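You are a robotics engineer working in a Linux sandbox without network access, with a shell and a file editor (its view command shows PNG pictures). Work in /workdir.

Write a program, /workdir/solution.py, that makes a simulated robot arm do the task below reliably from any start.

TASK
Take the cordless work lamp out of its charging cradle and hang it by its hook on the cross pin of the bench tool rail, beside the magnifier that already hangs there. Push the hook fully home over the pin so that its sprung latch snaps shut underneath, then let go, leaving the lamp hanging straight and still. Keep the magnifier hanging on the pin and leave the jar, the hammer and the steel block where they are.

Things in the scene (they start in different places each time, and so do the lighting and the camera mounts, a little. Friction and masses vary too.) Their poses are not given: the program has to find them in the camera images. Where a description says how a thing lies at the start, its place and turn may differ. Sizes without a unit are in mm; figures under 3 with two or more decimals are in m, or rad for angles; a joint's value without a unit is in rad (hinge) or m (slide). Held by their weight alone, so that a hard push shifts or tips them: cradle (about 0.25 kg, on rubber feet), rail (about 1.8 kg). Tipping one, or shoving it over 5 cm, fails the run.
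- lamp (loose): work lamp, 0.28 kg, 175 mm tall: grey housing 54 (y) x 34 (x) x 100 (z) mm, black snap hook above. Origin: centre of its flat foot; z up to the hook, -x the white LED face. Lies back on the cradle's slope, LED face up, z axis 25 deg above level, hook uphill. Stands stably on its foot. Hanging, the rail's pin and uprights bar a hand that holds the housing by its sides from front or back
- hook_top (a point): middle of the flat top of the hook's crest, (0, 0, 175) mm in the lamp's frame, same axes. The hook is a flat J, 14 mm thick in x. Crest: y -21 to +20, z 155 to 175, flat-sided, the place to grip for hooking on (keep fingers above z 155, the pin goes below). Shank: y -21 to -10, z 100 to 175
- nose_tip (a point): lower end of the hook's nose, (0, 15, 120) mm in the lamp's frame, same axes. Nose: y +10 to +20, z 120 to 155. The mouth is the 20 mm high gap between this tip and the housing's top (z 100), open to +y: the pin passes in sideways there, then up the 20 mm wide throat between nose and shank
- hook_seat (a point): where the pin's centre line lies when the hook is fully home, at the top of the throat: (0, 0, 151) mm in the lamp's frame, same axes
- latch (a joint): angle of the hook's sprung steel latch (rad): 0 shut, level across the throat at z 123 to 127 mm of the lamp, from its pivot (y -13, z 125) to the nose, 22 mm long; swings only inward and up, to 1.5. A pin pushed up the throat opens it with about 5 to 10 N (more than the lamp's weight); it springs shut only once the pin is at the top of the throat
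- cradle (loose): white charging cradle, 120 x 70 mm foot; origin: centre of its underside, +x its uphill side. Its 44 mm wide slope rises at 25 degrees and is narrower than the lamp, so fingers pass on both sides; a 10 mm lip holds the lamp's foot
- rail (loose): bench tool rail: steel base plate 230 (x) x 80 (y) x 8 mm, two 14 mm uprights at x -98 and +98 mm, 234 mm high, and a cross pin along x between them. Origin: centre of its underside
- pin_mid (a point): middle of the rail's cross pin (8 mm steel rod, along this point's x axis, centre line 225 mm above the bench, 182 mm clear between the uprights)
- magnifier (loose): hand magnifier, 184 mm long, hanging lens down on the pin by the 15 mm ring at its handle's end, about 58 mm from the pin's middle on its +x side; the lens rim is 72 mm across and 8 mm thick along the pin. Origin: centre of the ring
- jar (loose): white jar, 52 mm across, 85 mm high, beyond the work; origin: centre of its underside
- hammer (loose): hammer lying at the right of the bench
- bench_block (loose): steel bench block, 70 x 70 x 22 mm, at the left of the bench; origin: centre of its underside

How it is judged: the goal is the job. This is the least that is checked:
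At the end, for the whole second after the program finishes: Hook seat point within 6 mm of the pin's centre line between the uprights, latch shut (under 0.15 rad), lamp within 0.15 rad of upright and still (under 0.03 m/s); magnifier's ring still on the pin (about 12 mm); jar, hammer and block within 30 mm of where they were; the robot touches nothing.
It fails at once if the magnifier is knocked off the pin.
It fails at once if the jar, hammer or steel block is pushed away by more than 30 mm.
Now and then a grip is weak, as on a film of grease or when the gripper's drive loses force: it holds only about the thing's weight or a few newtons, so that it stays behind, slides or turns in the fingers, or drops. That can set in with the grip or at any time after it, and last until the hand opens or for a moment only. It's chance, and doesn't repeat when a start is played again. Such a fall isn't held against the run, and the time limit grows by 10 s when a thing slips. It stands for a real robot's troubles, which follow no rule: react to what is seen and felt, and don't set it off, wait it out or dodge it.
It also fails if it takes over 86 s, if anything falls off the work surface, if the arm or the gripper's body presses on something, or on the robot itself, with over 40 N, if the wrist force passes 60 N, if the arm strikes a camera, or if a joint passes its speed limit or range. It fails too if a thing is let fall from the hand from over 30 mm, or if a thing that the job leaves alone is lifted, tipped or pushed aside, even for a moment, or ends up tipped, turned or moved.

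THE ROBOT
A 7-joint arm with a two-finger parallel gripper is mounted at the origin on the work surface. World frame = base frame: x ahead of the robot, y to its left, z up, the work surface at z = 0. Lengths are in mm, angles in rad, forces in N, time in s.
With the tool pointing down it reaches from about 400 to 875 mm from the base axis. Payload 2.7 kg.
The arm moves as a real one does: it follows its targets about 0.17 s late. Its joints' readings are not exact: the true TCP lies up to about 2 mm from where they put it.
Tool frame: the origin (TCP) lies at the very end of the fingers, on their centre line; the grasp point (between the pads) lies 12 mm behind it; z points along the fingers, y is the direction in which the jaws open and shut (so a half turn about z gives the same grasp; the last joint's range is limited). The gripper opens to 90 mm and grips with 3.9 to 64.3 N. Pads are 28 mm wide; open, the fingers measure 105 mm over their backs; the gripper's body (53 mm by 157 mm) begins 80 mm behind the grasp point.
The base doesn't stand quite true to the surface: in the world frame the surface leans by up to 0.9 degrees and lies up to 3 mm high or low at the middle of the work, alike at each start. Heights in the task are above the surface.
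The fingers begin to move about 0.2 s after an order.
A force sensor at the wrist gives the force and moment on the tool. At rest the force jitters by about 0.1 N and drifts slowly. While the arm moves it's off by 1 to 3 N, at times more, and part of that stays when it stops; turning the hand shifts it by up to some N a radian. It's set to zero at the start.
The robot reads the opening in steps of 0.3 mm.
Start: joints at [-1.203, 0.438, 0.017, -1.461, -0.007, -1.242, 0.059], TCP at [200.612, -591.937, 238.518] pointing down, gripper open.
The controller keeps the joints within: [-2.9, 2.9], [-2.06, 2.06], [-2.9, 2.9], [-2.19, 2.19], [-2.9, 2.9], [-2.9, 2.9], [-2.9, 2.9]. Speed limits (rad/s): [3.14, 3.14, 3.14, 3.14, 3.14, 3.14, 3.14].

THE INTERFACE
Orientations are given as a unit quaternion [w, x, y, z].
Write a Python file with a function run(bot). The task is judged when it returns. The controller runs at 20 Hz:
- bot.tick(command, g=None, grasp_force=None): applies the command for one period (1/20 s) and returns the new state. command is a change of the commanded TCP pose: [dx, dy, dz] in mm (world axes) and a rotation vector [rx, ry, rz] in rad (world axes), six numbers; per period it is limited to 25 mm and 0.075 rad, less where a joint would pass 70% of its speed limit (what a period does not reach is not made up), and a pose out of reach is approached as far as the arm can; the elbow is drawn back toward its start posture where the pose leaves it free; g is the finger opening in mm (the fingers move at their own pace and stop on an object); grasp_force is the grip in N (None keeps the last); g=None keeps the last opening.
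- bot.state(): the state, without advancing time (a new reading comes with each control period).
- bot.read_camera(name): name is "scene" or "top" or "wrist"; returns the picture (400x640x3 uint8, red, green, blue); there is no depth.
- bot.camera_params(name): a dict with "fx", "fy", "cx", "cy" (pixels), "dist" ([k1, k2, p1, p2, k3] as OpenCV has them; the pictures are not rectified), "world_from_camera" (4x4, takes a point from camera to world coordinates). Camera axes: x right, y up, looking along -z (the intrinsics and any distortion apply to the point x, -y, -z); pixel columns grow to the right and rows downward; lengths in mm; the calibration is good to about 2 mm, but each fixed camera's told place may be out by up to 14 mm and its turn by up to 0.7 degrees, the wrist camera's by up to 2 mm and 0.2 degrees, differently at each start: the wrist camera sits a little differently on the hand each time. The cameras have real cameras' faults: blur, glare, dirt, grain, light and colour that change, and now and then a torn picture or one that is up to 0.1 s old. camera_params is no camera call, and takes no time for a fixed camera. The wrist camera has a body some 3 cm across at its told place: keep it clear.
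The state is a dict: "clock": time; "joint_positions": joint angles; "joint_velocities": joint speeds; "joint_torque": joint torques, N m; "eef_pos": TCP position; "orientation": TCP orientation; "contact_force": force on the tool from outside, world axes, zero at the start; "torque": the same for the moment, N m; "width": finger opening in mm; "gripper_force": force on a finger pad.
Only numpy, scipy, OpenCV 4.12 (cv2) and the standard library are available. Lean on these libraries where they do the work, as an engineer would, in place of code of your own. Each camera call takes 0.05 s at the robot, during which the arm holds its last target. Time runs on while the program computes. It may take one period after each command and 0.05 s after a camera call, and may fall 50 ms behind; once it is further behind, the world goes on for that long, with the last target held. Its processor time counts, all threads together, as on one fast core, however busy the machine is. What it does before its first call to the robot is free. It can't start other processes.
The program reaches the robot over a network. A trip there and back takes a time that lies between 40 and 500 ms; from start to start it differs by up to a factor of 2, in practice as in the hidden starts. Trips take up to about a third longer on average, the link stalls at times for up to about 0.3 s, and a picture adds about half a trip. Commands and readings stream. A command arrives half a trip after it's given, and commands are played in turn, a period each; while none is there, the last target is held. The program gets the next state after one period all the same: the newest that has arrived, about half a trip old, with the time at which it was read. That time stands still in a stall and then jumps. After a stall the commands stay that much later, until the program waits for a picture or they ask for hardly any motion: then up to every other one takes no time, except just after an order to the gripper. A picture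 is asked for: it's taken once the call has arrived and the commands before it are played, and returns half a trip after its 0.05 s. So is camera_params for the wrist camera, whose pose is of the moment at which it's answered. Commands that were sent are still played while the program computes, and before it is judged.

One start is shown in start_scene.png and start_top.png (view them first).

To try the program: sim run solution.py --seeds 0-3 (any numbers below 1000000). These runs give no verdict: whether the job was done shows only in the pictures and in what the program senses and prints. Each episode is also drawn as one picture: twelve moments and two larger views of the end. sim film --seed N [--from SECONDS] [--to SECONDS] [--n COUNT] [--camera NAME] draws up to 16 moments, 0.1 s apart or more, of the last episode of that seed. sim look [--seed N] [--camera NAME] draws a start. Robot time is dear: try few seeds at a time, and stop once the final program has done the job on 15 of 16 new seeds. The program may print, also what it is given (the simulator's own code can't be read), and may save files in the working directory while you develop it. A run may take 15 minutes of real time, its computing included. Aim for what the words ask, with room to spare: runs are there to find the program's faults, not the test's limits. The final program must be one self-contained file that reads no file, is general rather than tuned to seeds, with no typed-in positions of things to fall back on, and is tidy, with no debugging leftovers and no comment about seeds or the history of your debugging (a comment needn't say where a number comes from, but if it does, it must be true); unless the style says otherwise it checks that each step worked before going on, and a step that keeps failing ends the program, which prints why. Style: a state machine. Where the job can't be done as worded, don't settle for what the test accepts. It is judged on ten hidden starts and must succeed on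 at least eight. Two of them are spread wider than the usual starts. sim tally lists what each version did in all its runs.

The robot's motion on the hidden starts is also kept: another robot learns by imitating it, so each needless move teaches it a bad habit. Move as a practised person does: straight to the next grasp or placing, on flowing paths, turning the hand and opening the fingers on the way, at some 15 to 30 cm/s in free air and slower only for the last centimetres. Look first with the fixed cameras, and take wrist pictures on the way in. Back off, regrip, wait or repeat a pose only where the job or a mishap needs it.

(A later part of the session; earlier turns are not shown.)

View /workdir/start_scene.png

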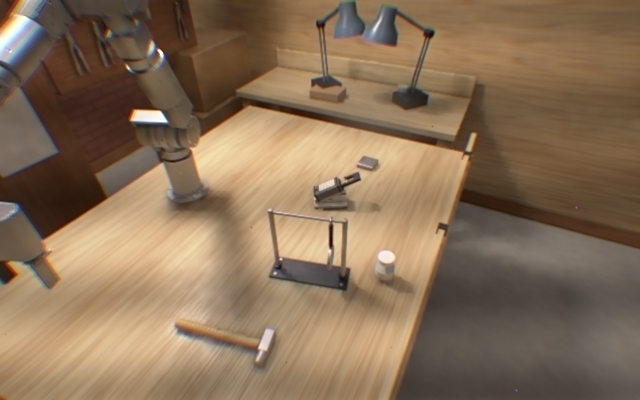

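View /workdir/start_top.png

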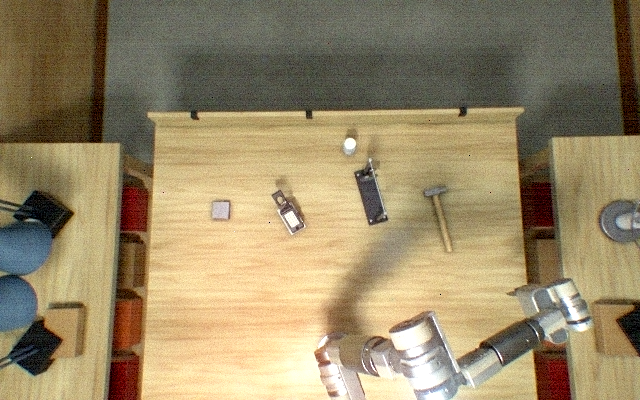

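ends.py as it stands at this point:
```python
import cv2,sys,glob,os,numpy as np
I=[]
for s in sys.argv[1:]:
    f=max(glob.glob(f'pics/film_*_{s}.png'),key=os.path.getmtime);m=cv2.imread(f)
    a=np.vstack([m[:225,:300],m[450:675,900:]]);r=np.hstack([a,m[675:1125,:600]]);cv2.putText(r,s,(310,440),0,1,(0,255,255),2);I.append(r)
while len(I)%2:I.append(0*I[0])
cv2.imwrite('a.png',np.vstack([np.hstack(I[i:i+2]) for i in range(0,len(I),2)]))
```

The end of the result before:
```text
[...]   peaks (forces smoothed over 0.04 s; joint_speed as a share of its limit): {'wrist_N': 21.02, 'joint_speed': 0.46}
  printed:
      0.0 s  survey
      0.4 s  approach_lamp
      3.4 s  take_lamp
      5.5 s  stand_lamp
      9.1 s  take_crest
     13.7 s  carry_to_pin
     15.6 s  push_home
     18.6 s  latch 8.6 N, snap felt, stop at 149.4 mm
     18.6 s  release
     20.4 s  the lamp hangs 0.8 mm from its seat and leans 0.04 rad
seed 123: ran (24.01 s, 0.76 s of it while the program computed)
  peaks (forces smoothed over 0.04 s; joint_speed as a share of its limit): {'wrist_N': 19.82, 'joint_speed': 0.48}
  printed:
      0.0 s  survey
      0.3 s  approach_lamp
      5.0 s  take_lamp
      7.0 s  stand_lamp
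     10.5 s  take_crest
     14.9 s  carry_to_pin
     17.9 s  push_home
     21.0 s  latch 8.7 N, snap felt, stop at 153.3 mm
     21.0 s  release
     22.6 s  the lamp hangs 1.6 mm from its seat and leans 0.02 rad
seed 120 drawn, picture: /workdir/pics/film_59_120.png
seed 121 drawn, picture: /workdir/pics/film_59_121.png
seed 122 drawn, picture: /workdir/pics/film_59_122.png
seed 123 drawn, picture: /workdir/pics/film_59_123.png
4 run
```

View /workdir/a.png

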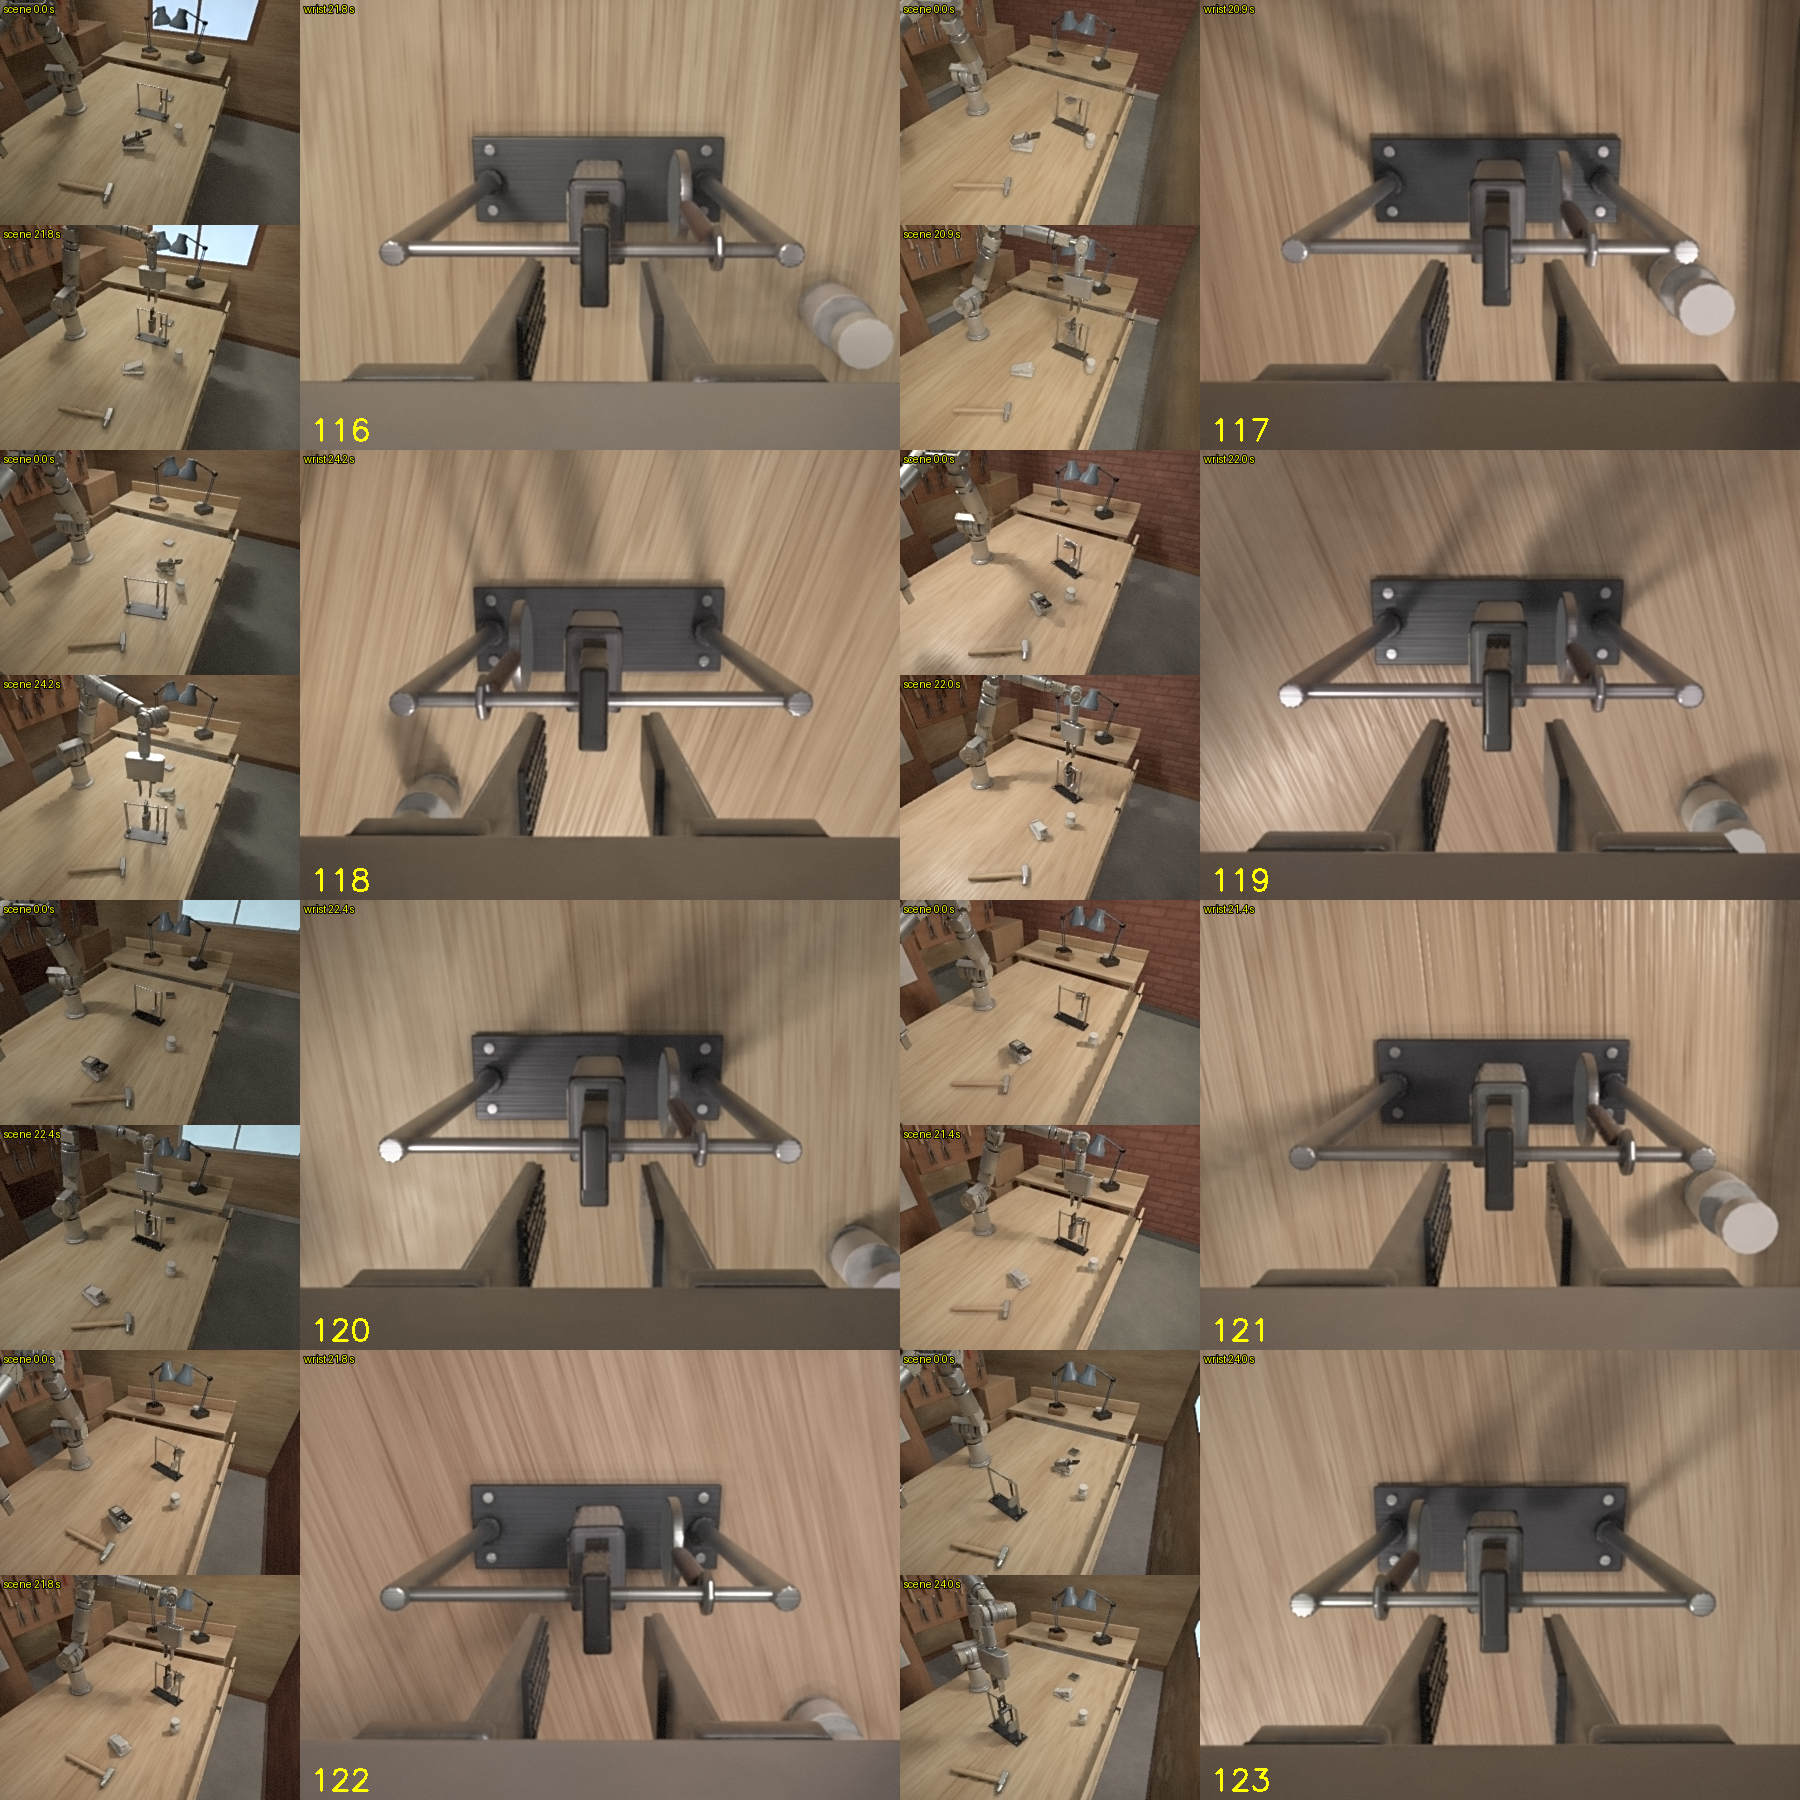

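```bash
cd /workdir && cat > still.py <<'E'
import cv2,subprocess,numpy as np
E={108:21.73,109:23.58,110:23.97,111:21.62,112:28.75,113:22.18,114:24.68,115:23.27,116:21.81,117:20.95,118:24.25,119:21.97,120:22.4,121:21.41,122:21.76,123:24.01}
for s,e in E.items():
    o=subprocess.run(f'sim film --seed {s} --from {e-.85:.2f} --to {e-.05:.2f} --n 8 --camera wrist',shell=True,capture_output=True,text=True).stdout
    m=cv2.imread(o.split()[-1],0);F=[cv2.resize(m[r*225:r*225+225,c*300:c*300+300],None,fx=8,fy=8,interpolation=cv2.INTER_CUBIC) for r in(0,1) for c in range(4)]
    def track(y0,y1,x0,x1):
        T=F[0][y0*8:y1*8,x0*8:x1*8]
        return np.array([cv2.minMaxLoc(cv2.matchTemplate(f[y0*8-40:y1*8+40,x0*8-40:x1*8+40],T,cv2.TM_CCOEFF_NORMED))[3] for f in F])/8
    d=track(74,92,132,166)-track(60,80,82,110)
    print(s,'housing vs plate, px range',np.ptp(d,axis=0))
E
python3 still.py; sim tally | tail -25; md5sum solution.py; grep -n -i "seed\|debug\|open(" solution.py; python3 - <<'E'
import ast,re
s=open('/workdir/solution.py').read();t=ast.parse(s)
names={n.name for n in ast.walk(t) if isinstance(n,(ast.FunctionDef,ast.ClassDef))}|{n.id for b in t.body if isinstance(b,ast.Assign) for x in b.targets for n in ast.walk(x) if isinstance(n,ast.Name)}|{a.asname or a.name for n in ast.walk(t) if isinstance(n,(ast.Import,ast.ImportFrom)) for a in n.names}
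print('unused:',[n for n in names if len(re.findall(r'\b'+n+r'\b',s))<2])
E
```

```text
108 housing vs plate, px range [19. 13.]
109 housing vs plate, px range [15.25 12.75]
110 housing vs plate, px range [ 9.625 10.   ]
111 housing vs plate, px range [18.875  9.5  ]
112 housing vs plate, px range [16.75  18.125]
113 housing vs plate, px range [11.    18.125]
114 housing vs plate, px range [19.125 16.25 ]
115 housing vs plate, px range [16.75  16.125]
116 housing vs plate, px range [13.375 10.875]
117 housing vs plate, px range [20.   9.5]
118 housing vs plate, px range [ 6.375 14.75 ]
119 housing vs plate, px range [19.625 12.25 ]
120 housing vs plate, px range [11.375 19.25 ]
121 housing vs plate, px range [16.    18.375]
122 housing vs plate, px range [20.   13.25]
123 housing vs plate, px range [14.5   14.125]
versions 1-11: 25 runs
version 12, dev.py: 1 runs, on seeds 10; peak wrist force 23 N, highest fall 78 mm, largest shift of a thing to be left alone 1 mm
version 13, dev.py: 2 runs, on seeds 11-12; peak wrist force 25 N, highest fall 0 mm, largest shift of a thing to be left alone 1 mm
version 14, dev.py: 1 runs, on seeds 13; peak wrist force 27 N, highest fall 80 mm, largest shift of a thing to be left alone 2 mm
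version 15, dev.py: 1 runs, on seeds 14; peak wrist force 17 N, highest fall 52 mm, largest shift of a thing to be left alone 0 mm
version 16, dev.py: 1 runs, on seeds 14; peak wrist force 32 N, highest fall 46 mm, largest shift of a thing to be left alone 0 mm
version 17, dev.py: 1 runs, on seeds 15; peak wrist force 22 N, highest fall 50 mm, largest shift of a thing to be left alone 2 mm
version 18, solution.py: 4 runs, on seeds 100-103; peak wrist force 26 N, highest fall 0 mm, largest shift of a thing to be left alone 2 mm
version 19, dev.py: 1 runs, on seeds 103; peak wrist force 22 N, highest fall 58 mm, largest shift of a thing to be left alone 0 mm
version 20, dev.py: 1 runs, on seeds 103; peak wrist force 24 N, highest fall 0 mm, largest shift of a thing to be left alone 0 mm
version 21, solution.py: 4 runs, on seeds 104-107; peak wrist force 28 N, highest fall 0 mm, largest shift of a thing to be left alone 2 mm
version 22, dev.py: 1 runs, on seeds 105; peak wrist force 17 N, highest fall 0 mm, largest shift of a thing to be left alone 0 mm
version 23, solution.py as it stands: 16 runs, on seeds 108-123; peak wrist force 25 N, highest fall 0 mm, largest shift of a thing to be left alone 10 mm
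f33095715fa33b55565377e8b0fd6ede  solution.py
unused: []
```

```bash
cd /workdir && sim tally --help 2>&1 | head; cat > diffs.py <<'E'
import cv2,glob,os,numpy as np
I=[]
for s in range(108,124):
    m=cv2.imread(max(glob.glob(f'pics/film_*_{s}.png'),key=os.path.getmtime))
    a,b=m[:225,:300],m[450:675,900:]
    g=lambda x:cv2.cvtColor(x,cv2.COLOR_BGR2GRAY).astype(np.float32)
    A,B=g(a),g(b);B*=np.median(A)/np.median(B)
    r=np.clip(128+2*(B-A),0,255).astype(np.uint8)[55:,50:250]
    r=cv2.resize(r,None,fx=2.4,fy=2.4,interpolation=cv2.INTER_CUBIC);cv2.putText(r,str(s),(5,30),0,1,255,2);I.append(r)
cv2.imwrite('a.png',np.vstack([np.hstack(I[i:i+4]) for i in range(0,16,4)]))
E
python3 diffs.py; ls -t pics | head -2
```

View /workdir/a.png

```text
usage: sim tally [-h] [program]

positional arguments:
  program

options:
  -h, --help  show this help message and exit
part_18_123.png
part_17_122.png
```

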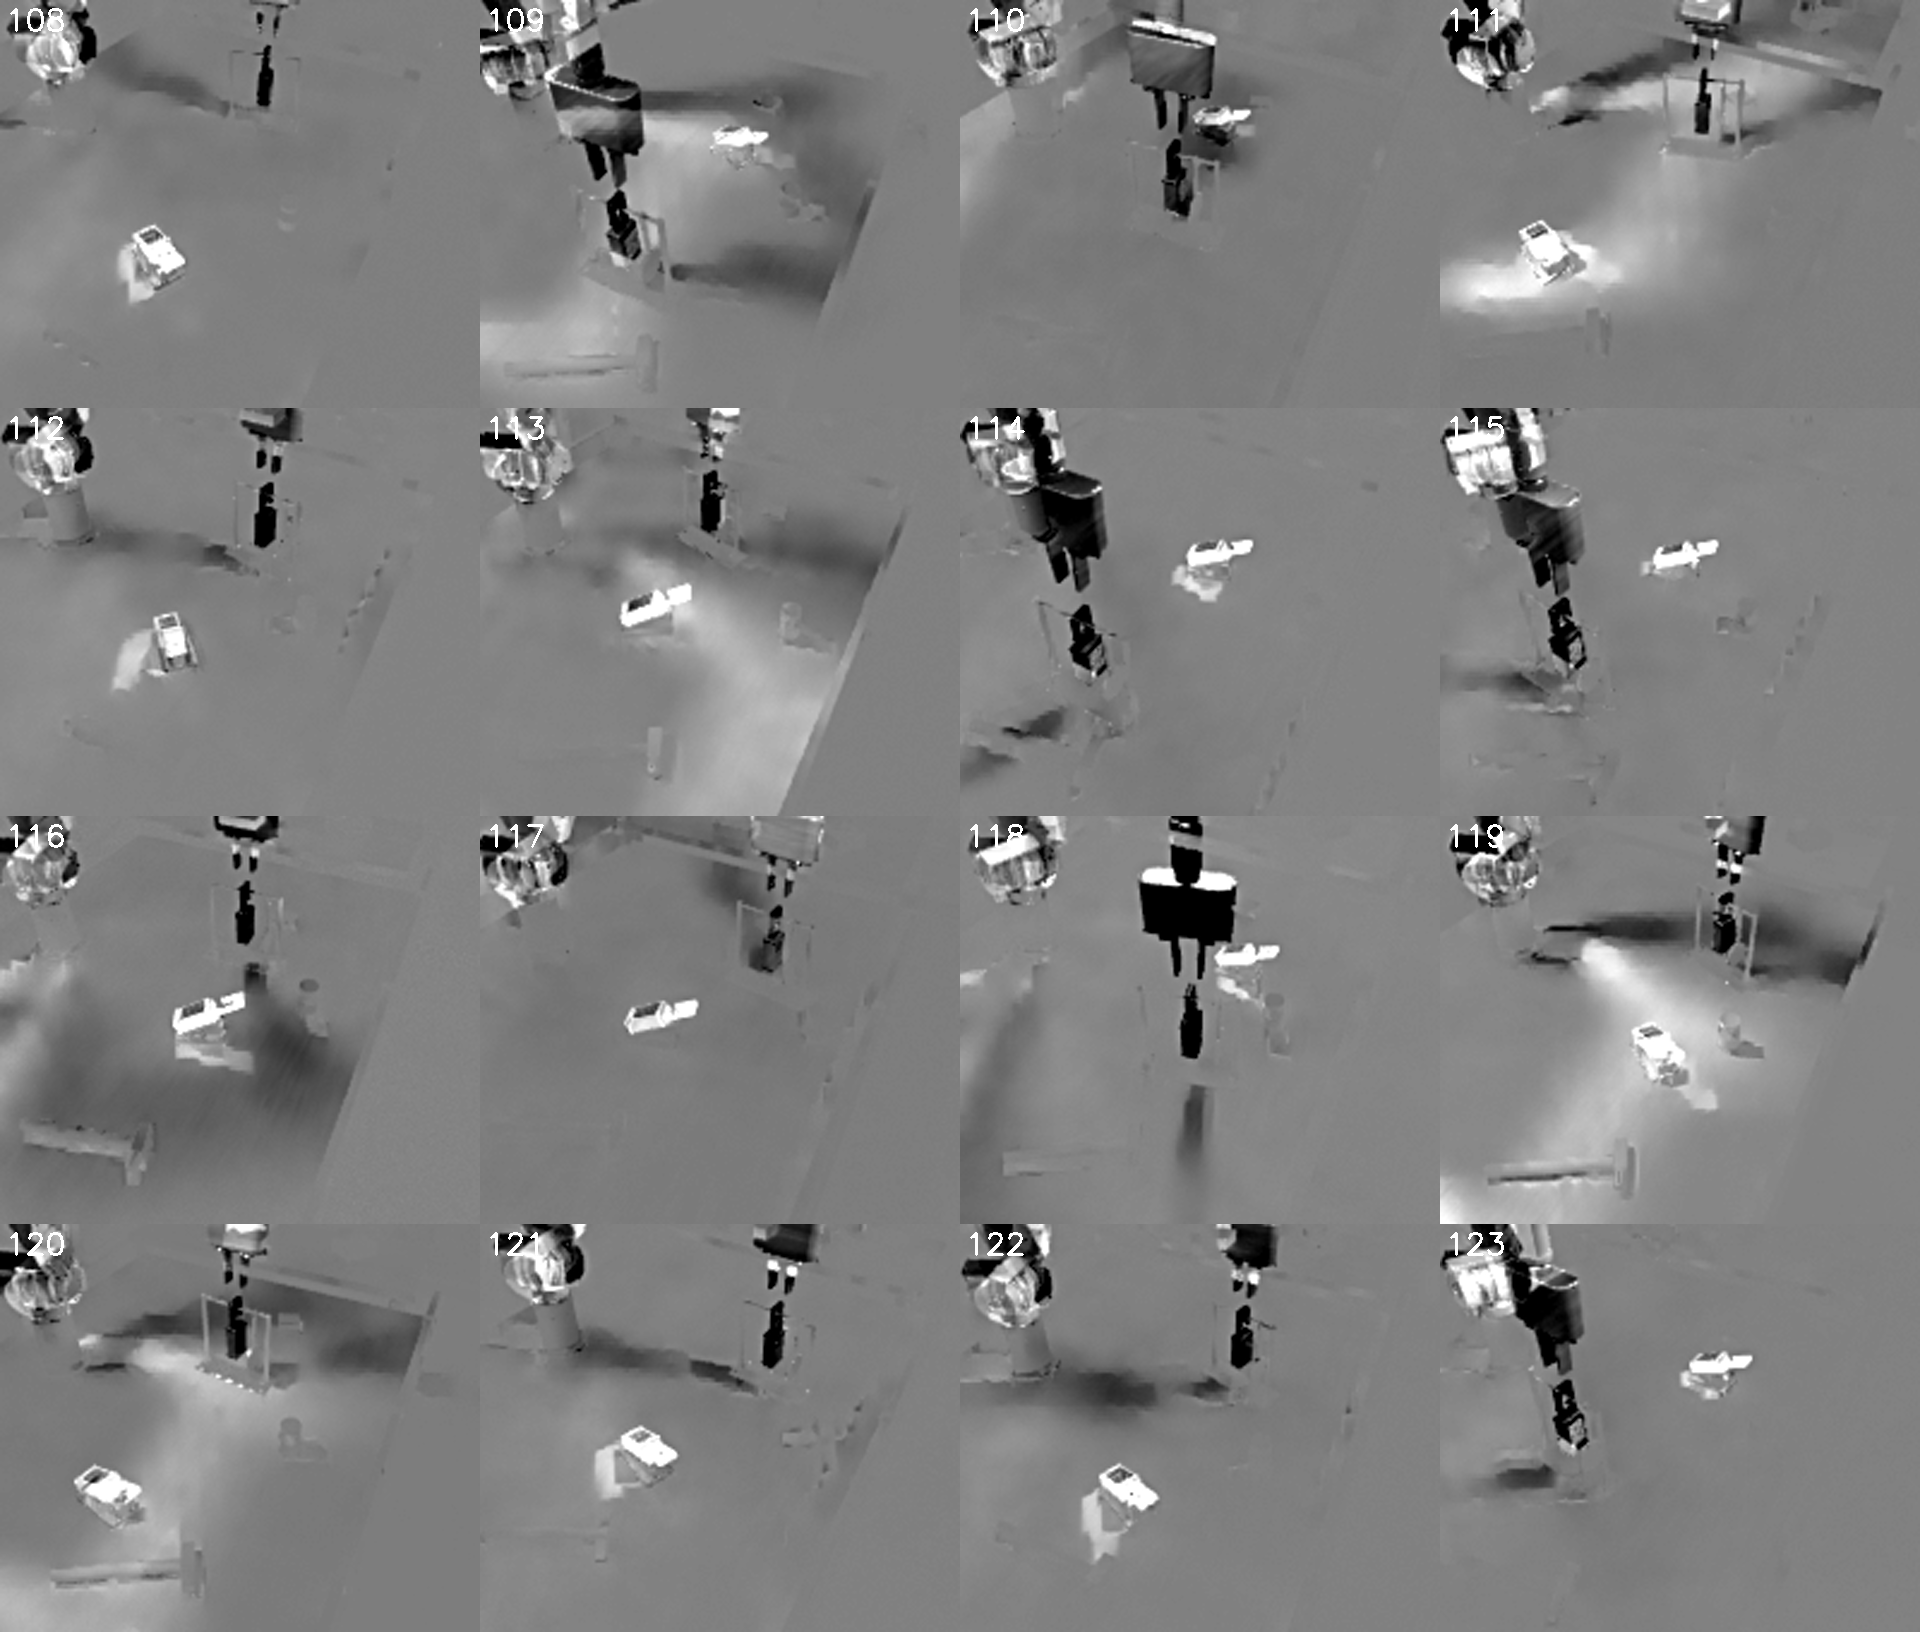

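```bash
cd /workdir && sim film --seed 112 --from 0 --to 28.5 --n 2 --camera top; sim film --seed 112 --from 0 --to 28.5 --n 2 --camera scene;  python3 -c "
import cv2,glob,os
for f in sorted(glob.glob('pics/part*'),key=os.path.getmtime)[-3:]: print(f,cv2.imread(f).shape)"
```

View /workdir/pics/part_18_123.png

```text
picture: /workdir/pics/part_19_112.png
picture: /workdir/pics/part_20_112.png
pics/part_18_123.png (900, 1200, 3)
pics/part_19_112.png (450, 1200, 3)
pics/part_20_112.png (450, 1200, 3)
```

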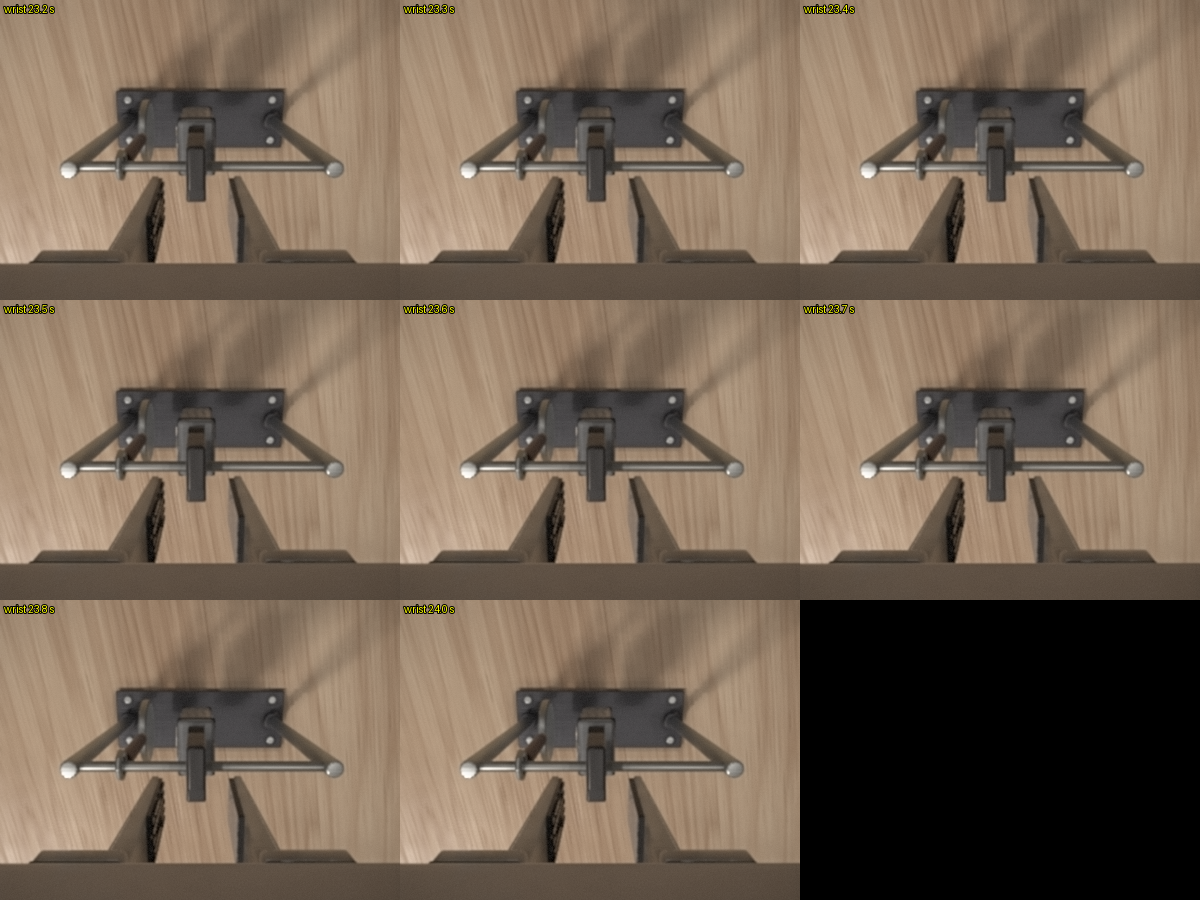

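```bash
cd /workdir && cat > still.py <<'E'
import cv2,subprocess,glob,numpy as np
E={108:21.73,109:23.58,110:23.97,111:21.62,112:28.75,113:22.18,114:24.68,115:23.27,116:21.81,117:20.95,118:24.25,119:21.97,120:22.4,121:21.41,122:21.76,123:24.01}
I=[]
for k,(s,e) in enumerate(E.items()):
    m=cv2.imread(f'pics/part_{k+3}_{s}.png',0);F=[cv2.resize(m[r*300:r*300+300,c*400:c*400+400],None,fx=6,fy=6,interpolation=cv2.INTER_CUBIC) for r in range(3) for c in range(3)][:8]
    def track(y0,y1,x0,x1):
        T=F[0][y0*6:y1*6,x0*6:x1*6]
        return np.array([cv2.minMaxLoc(cv2.matchTemplate(f[y0*6-30:y1*6+30,x0*6-30:x1*6+30],T,cv2.TM_CCOEFF_NORMED))[3] for f in F])/6
    d=track(98,126,176,220)-track(84,112,112,140)
    print(s,'housing vs plate, px range',np.ptp(d,axis=0).round(2))
    o=subprocess.run(f'sim film --seed {s} --from 0 --to {e-.1:.2f} --n 2 --camera top',shell=True,capture_output=True,text=True).stdout
    m=cv2.imread(o.split()[-1],0).astype(np.float32);A,B=m[:,:600],m[:,600:]
    hp=lambda x:np.clip(128+250*np.log((x+8)/(cv2.GaussianBlur(x,(0,0),12)+8)),0,255)
    r=np.dstack([hp(B),hp(B),hp(A)]).astype(np.uint8)[120:300,130:490]
    r=cv2.resize(r,None,fx=1.8,fy=1.8,interpolation=cv2.INTER_CUBIC);cv2.putText(r,str(s),(5,30),0,1,(0,255,255),2);I.append(r)
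I+=[0*I[0]]*2
cv2.imwrite('a.png',np.vstack([np.hstack(I[i:i+3]) for i in range(0,18,3)]))
E
python3 still.py
```

View /workdir/a.png

```text
108 housing vs plate, px range [0.  1.5]
109 housing vs plate, px range [0. 0.]
110 housing vs plate, px range [0.17 0.83]
111 housing vs plate, px range [0.17 0.  ]
112 housing vs plate, px range [0.   0.17]
113 housing vs plate, px range [0.17 0.83]
114 housing vs plate, px range [0.33 0.  ]
115 housing vs plate, px range [0.   1.67]
116 housing vs plate, px range [0.17 0.  ]
117 housing vs plate, px range [0.17 0.17]
118 housing vs plate, px range [0.33 1.33]
119 housing vs plate, px range [0.   1.83]
120 housing vs plate, px range [0.33 1.33]
121 housing vs plate, px range [0.   0.33]
122 housing vs plate, px range [0.17 0.83]
123 housing vs plate, px range [0.17 0.5 ]
```

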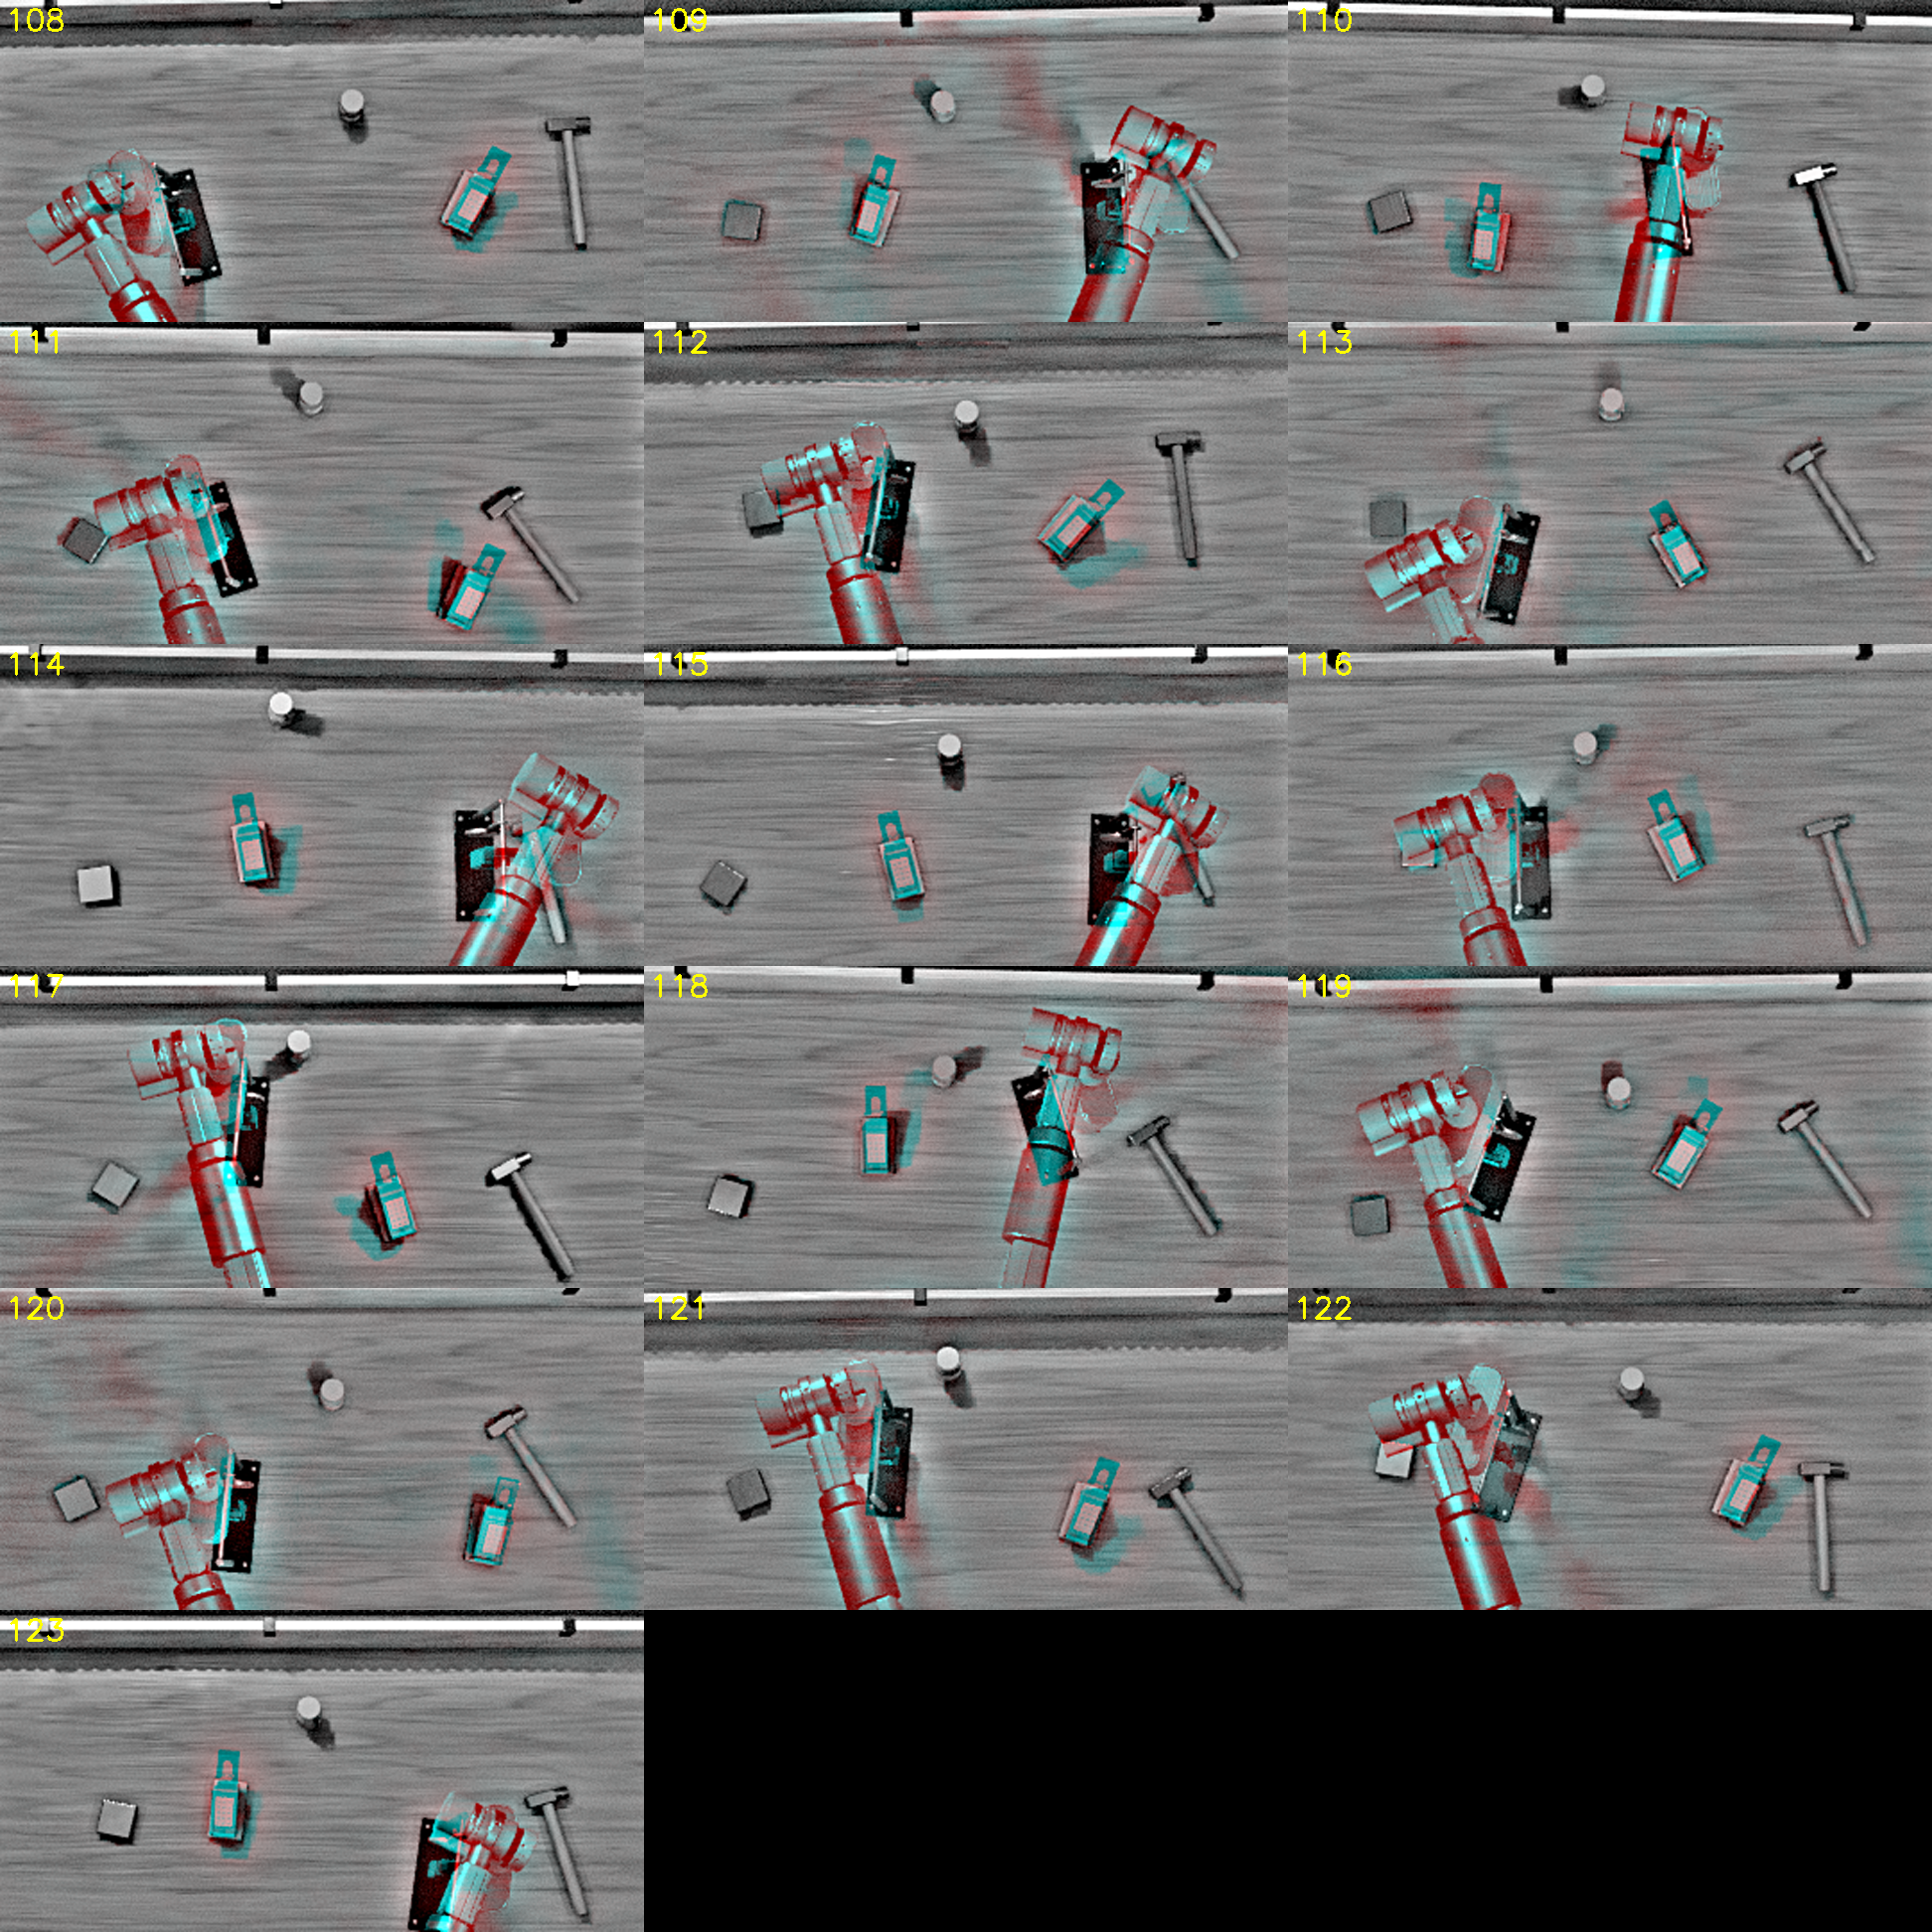

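```bash
cd /workdir && cat > cr.py <<'E'
import cv2,numpy as np
P={108:(470,205),109:(875,215),110:(1490,240),111:(468,597),112:(1070,530),113:(1678,555),114:(252,852),115:(900,870),116:(1675,848),117:(393,1210),118:(878,1143),119:(1680,1155),120:(488,1535),121:(1087,1515),122:(1740,1490),123:(228,1810)}
I=[]
for k,(s,(x,y)) in enumerate(P.items()):
    m=cv2.imread(f'pics/part_{k+21}_{s}.png');x=int((x*1944/1932-648*(k%3))/1.8+130);y=int((y*1944/1932-324*(k//3))/1.8+120)
    r=np.hstack([cv2.resize(m[y-28:y+28,x-24+o:x+24+o],None,fx=5,fy=5,interpolation=cv2.INTER_CUBIC) for o in(0,600)])
    for g in range(0,480,40): r[:,g]=(r[:,g]*.7+(0,76,0))
    for g in range(0,280,40): r[g]=(r[g]*.7+(0,76,0))
    cv2.putText(r,str(s),(5,30),0,1,(0,255,255),2);I.append(r)
cv2.imwrite('a.png',np.vstack([np.hstack(I[i:i+4]) for i in range(0,16,4)]))
E
python3 cr.py
```

View /workdir/a.png

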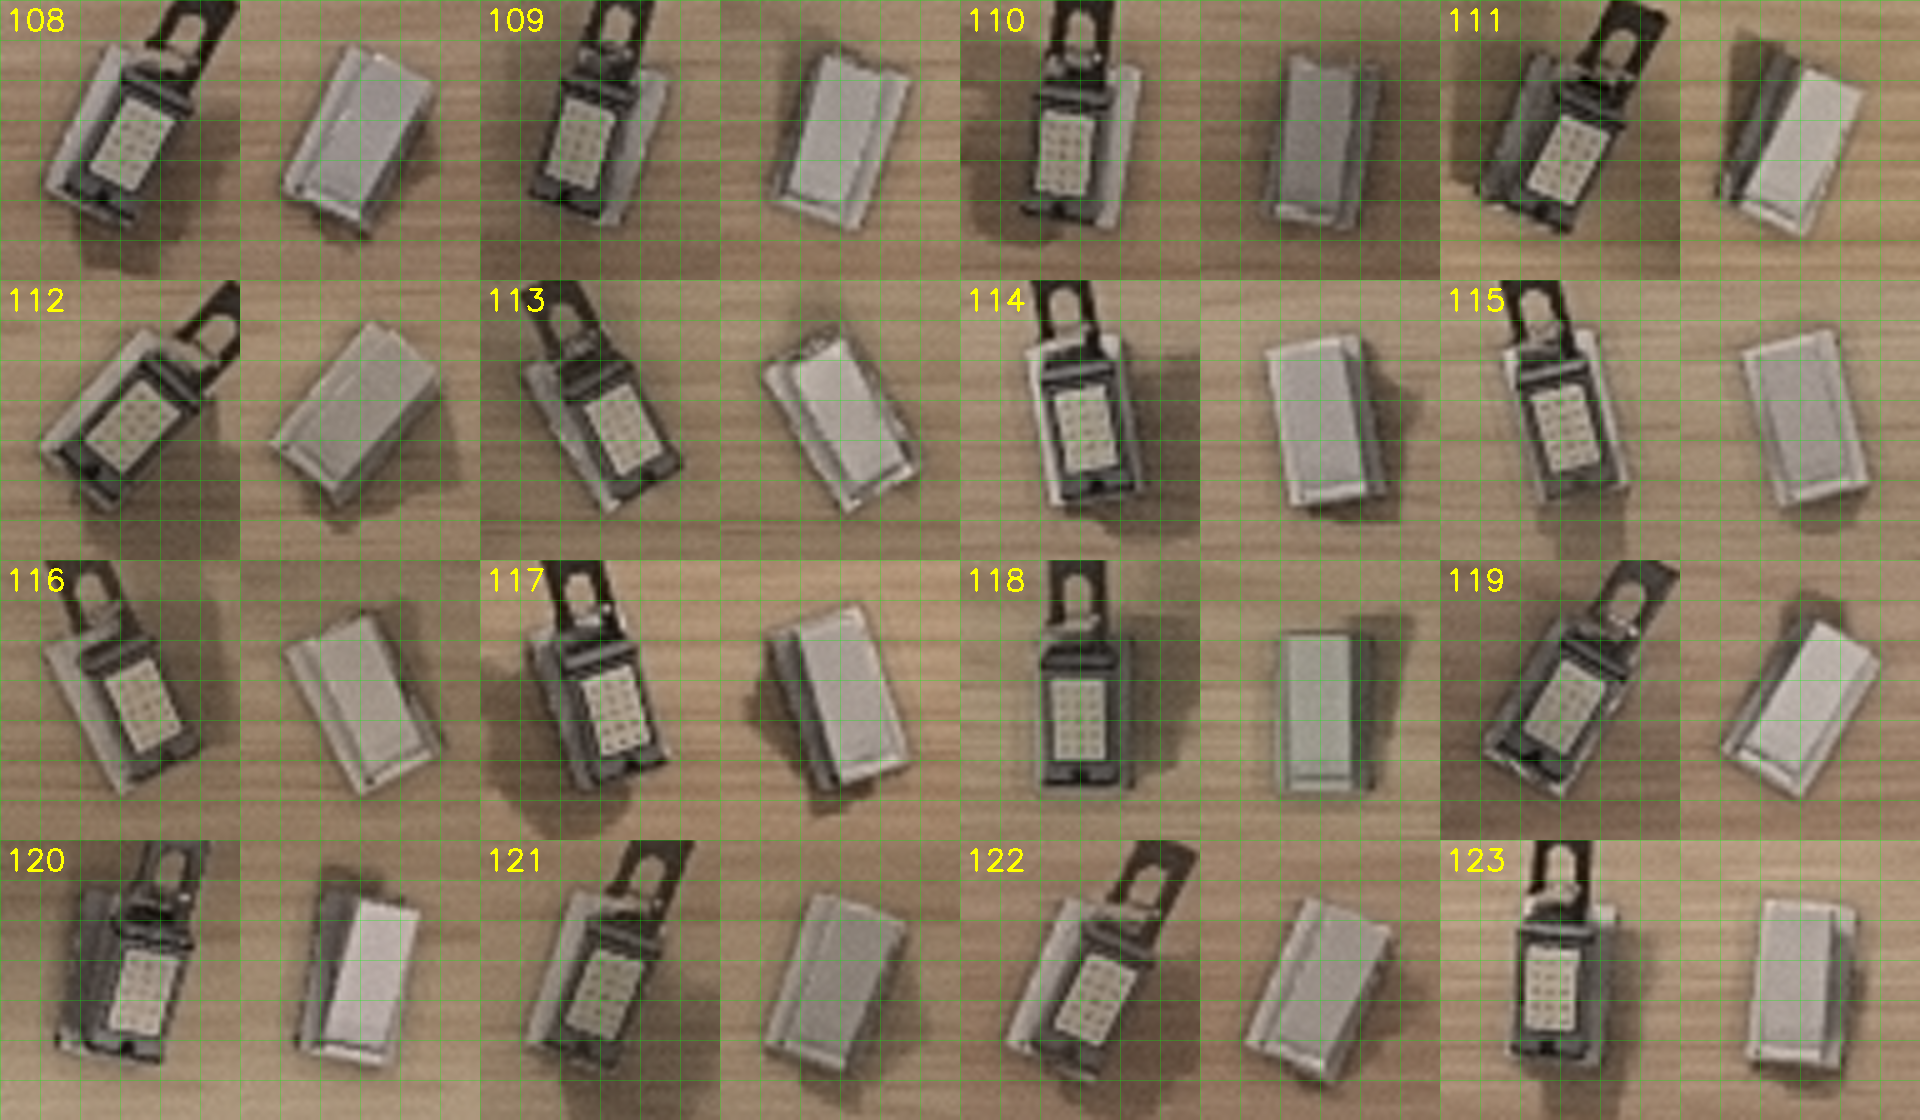

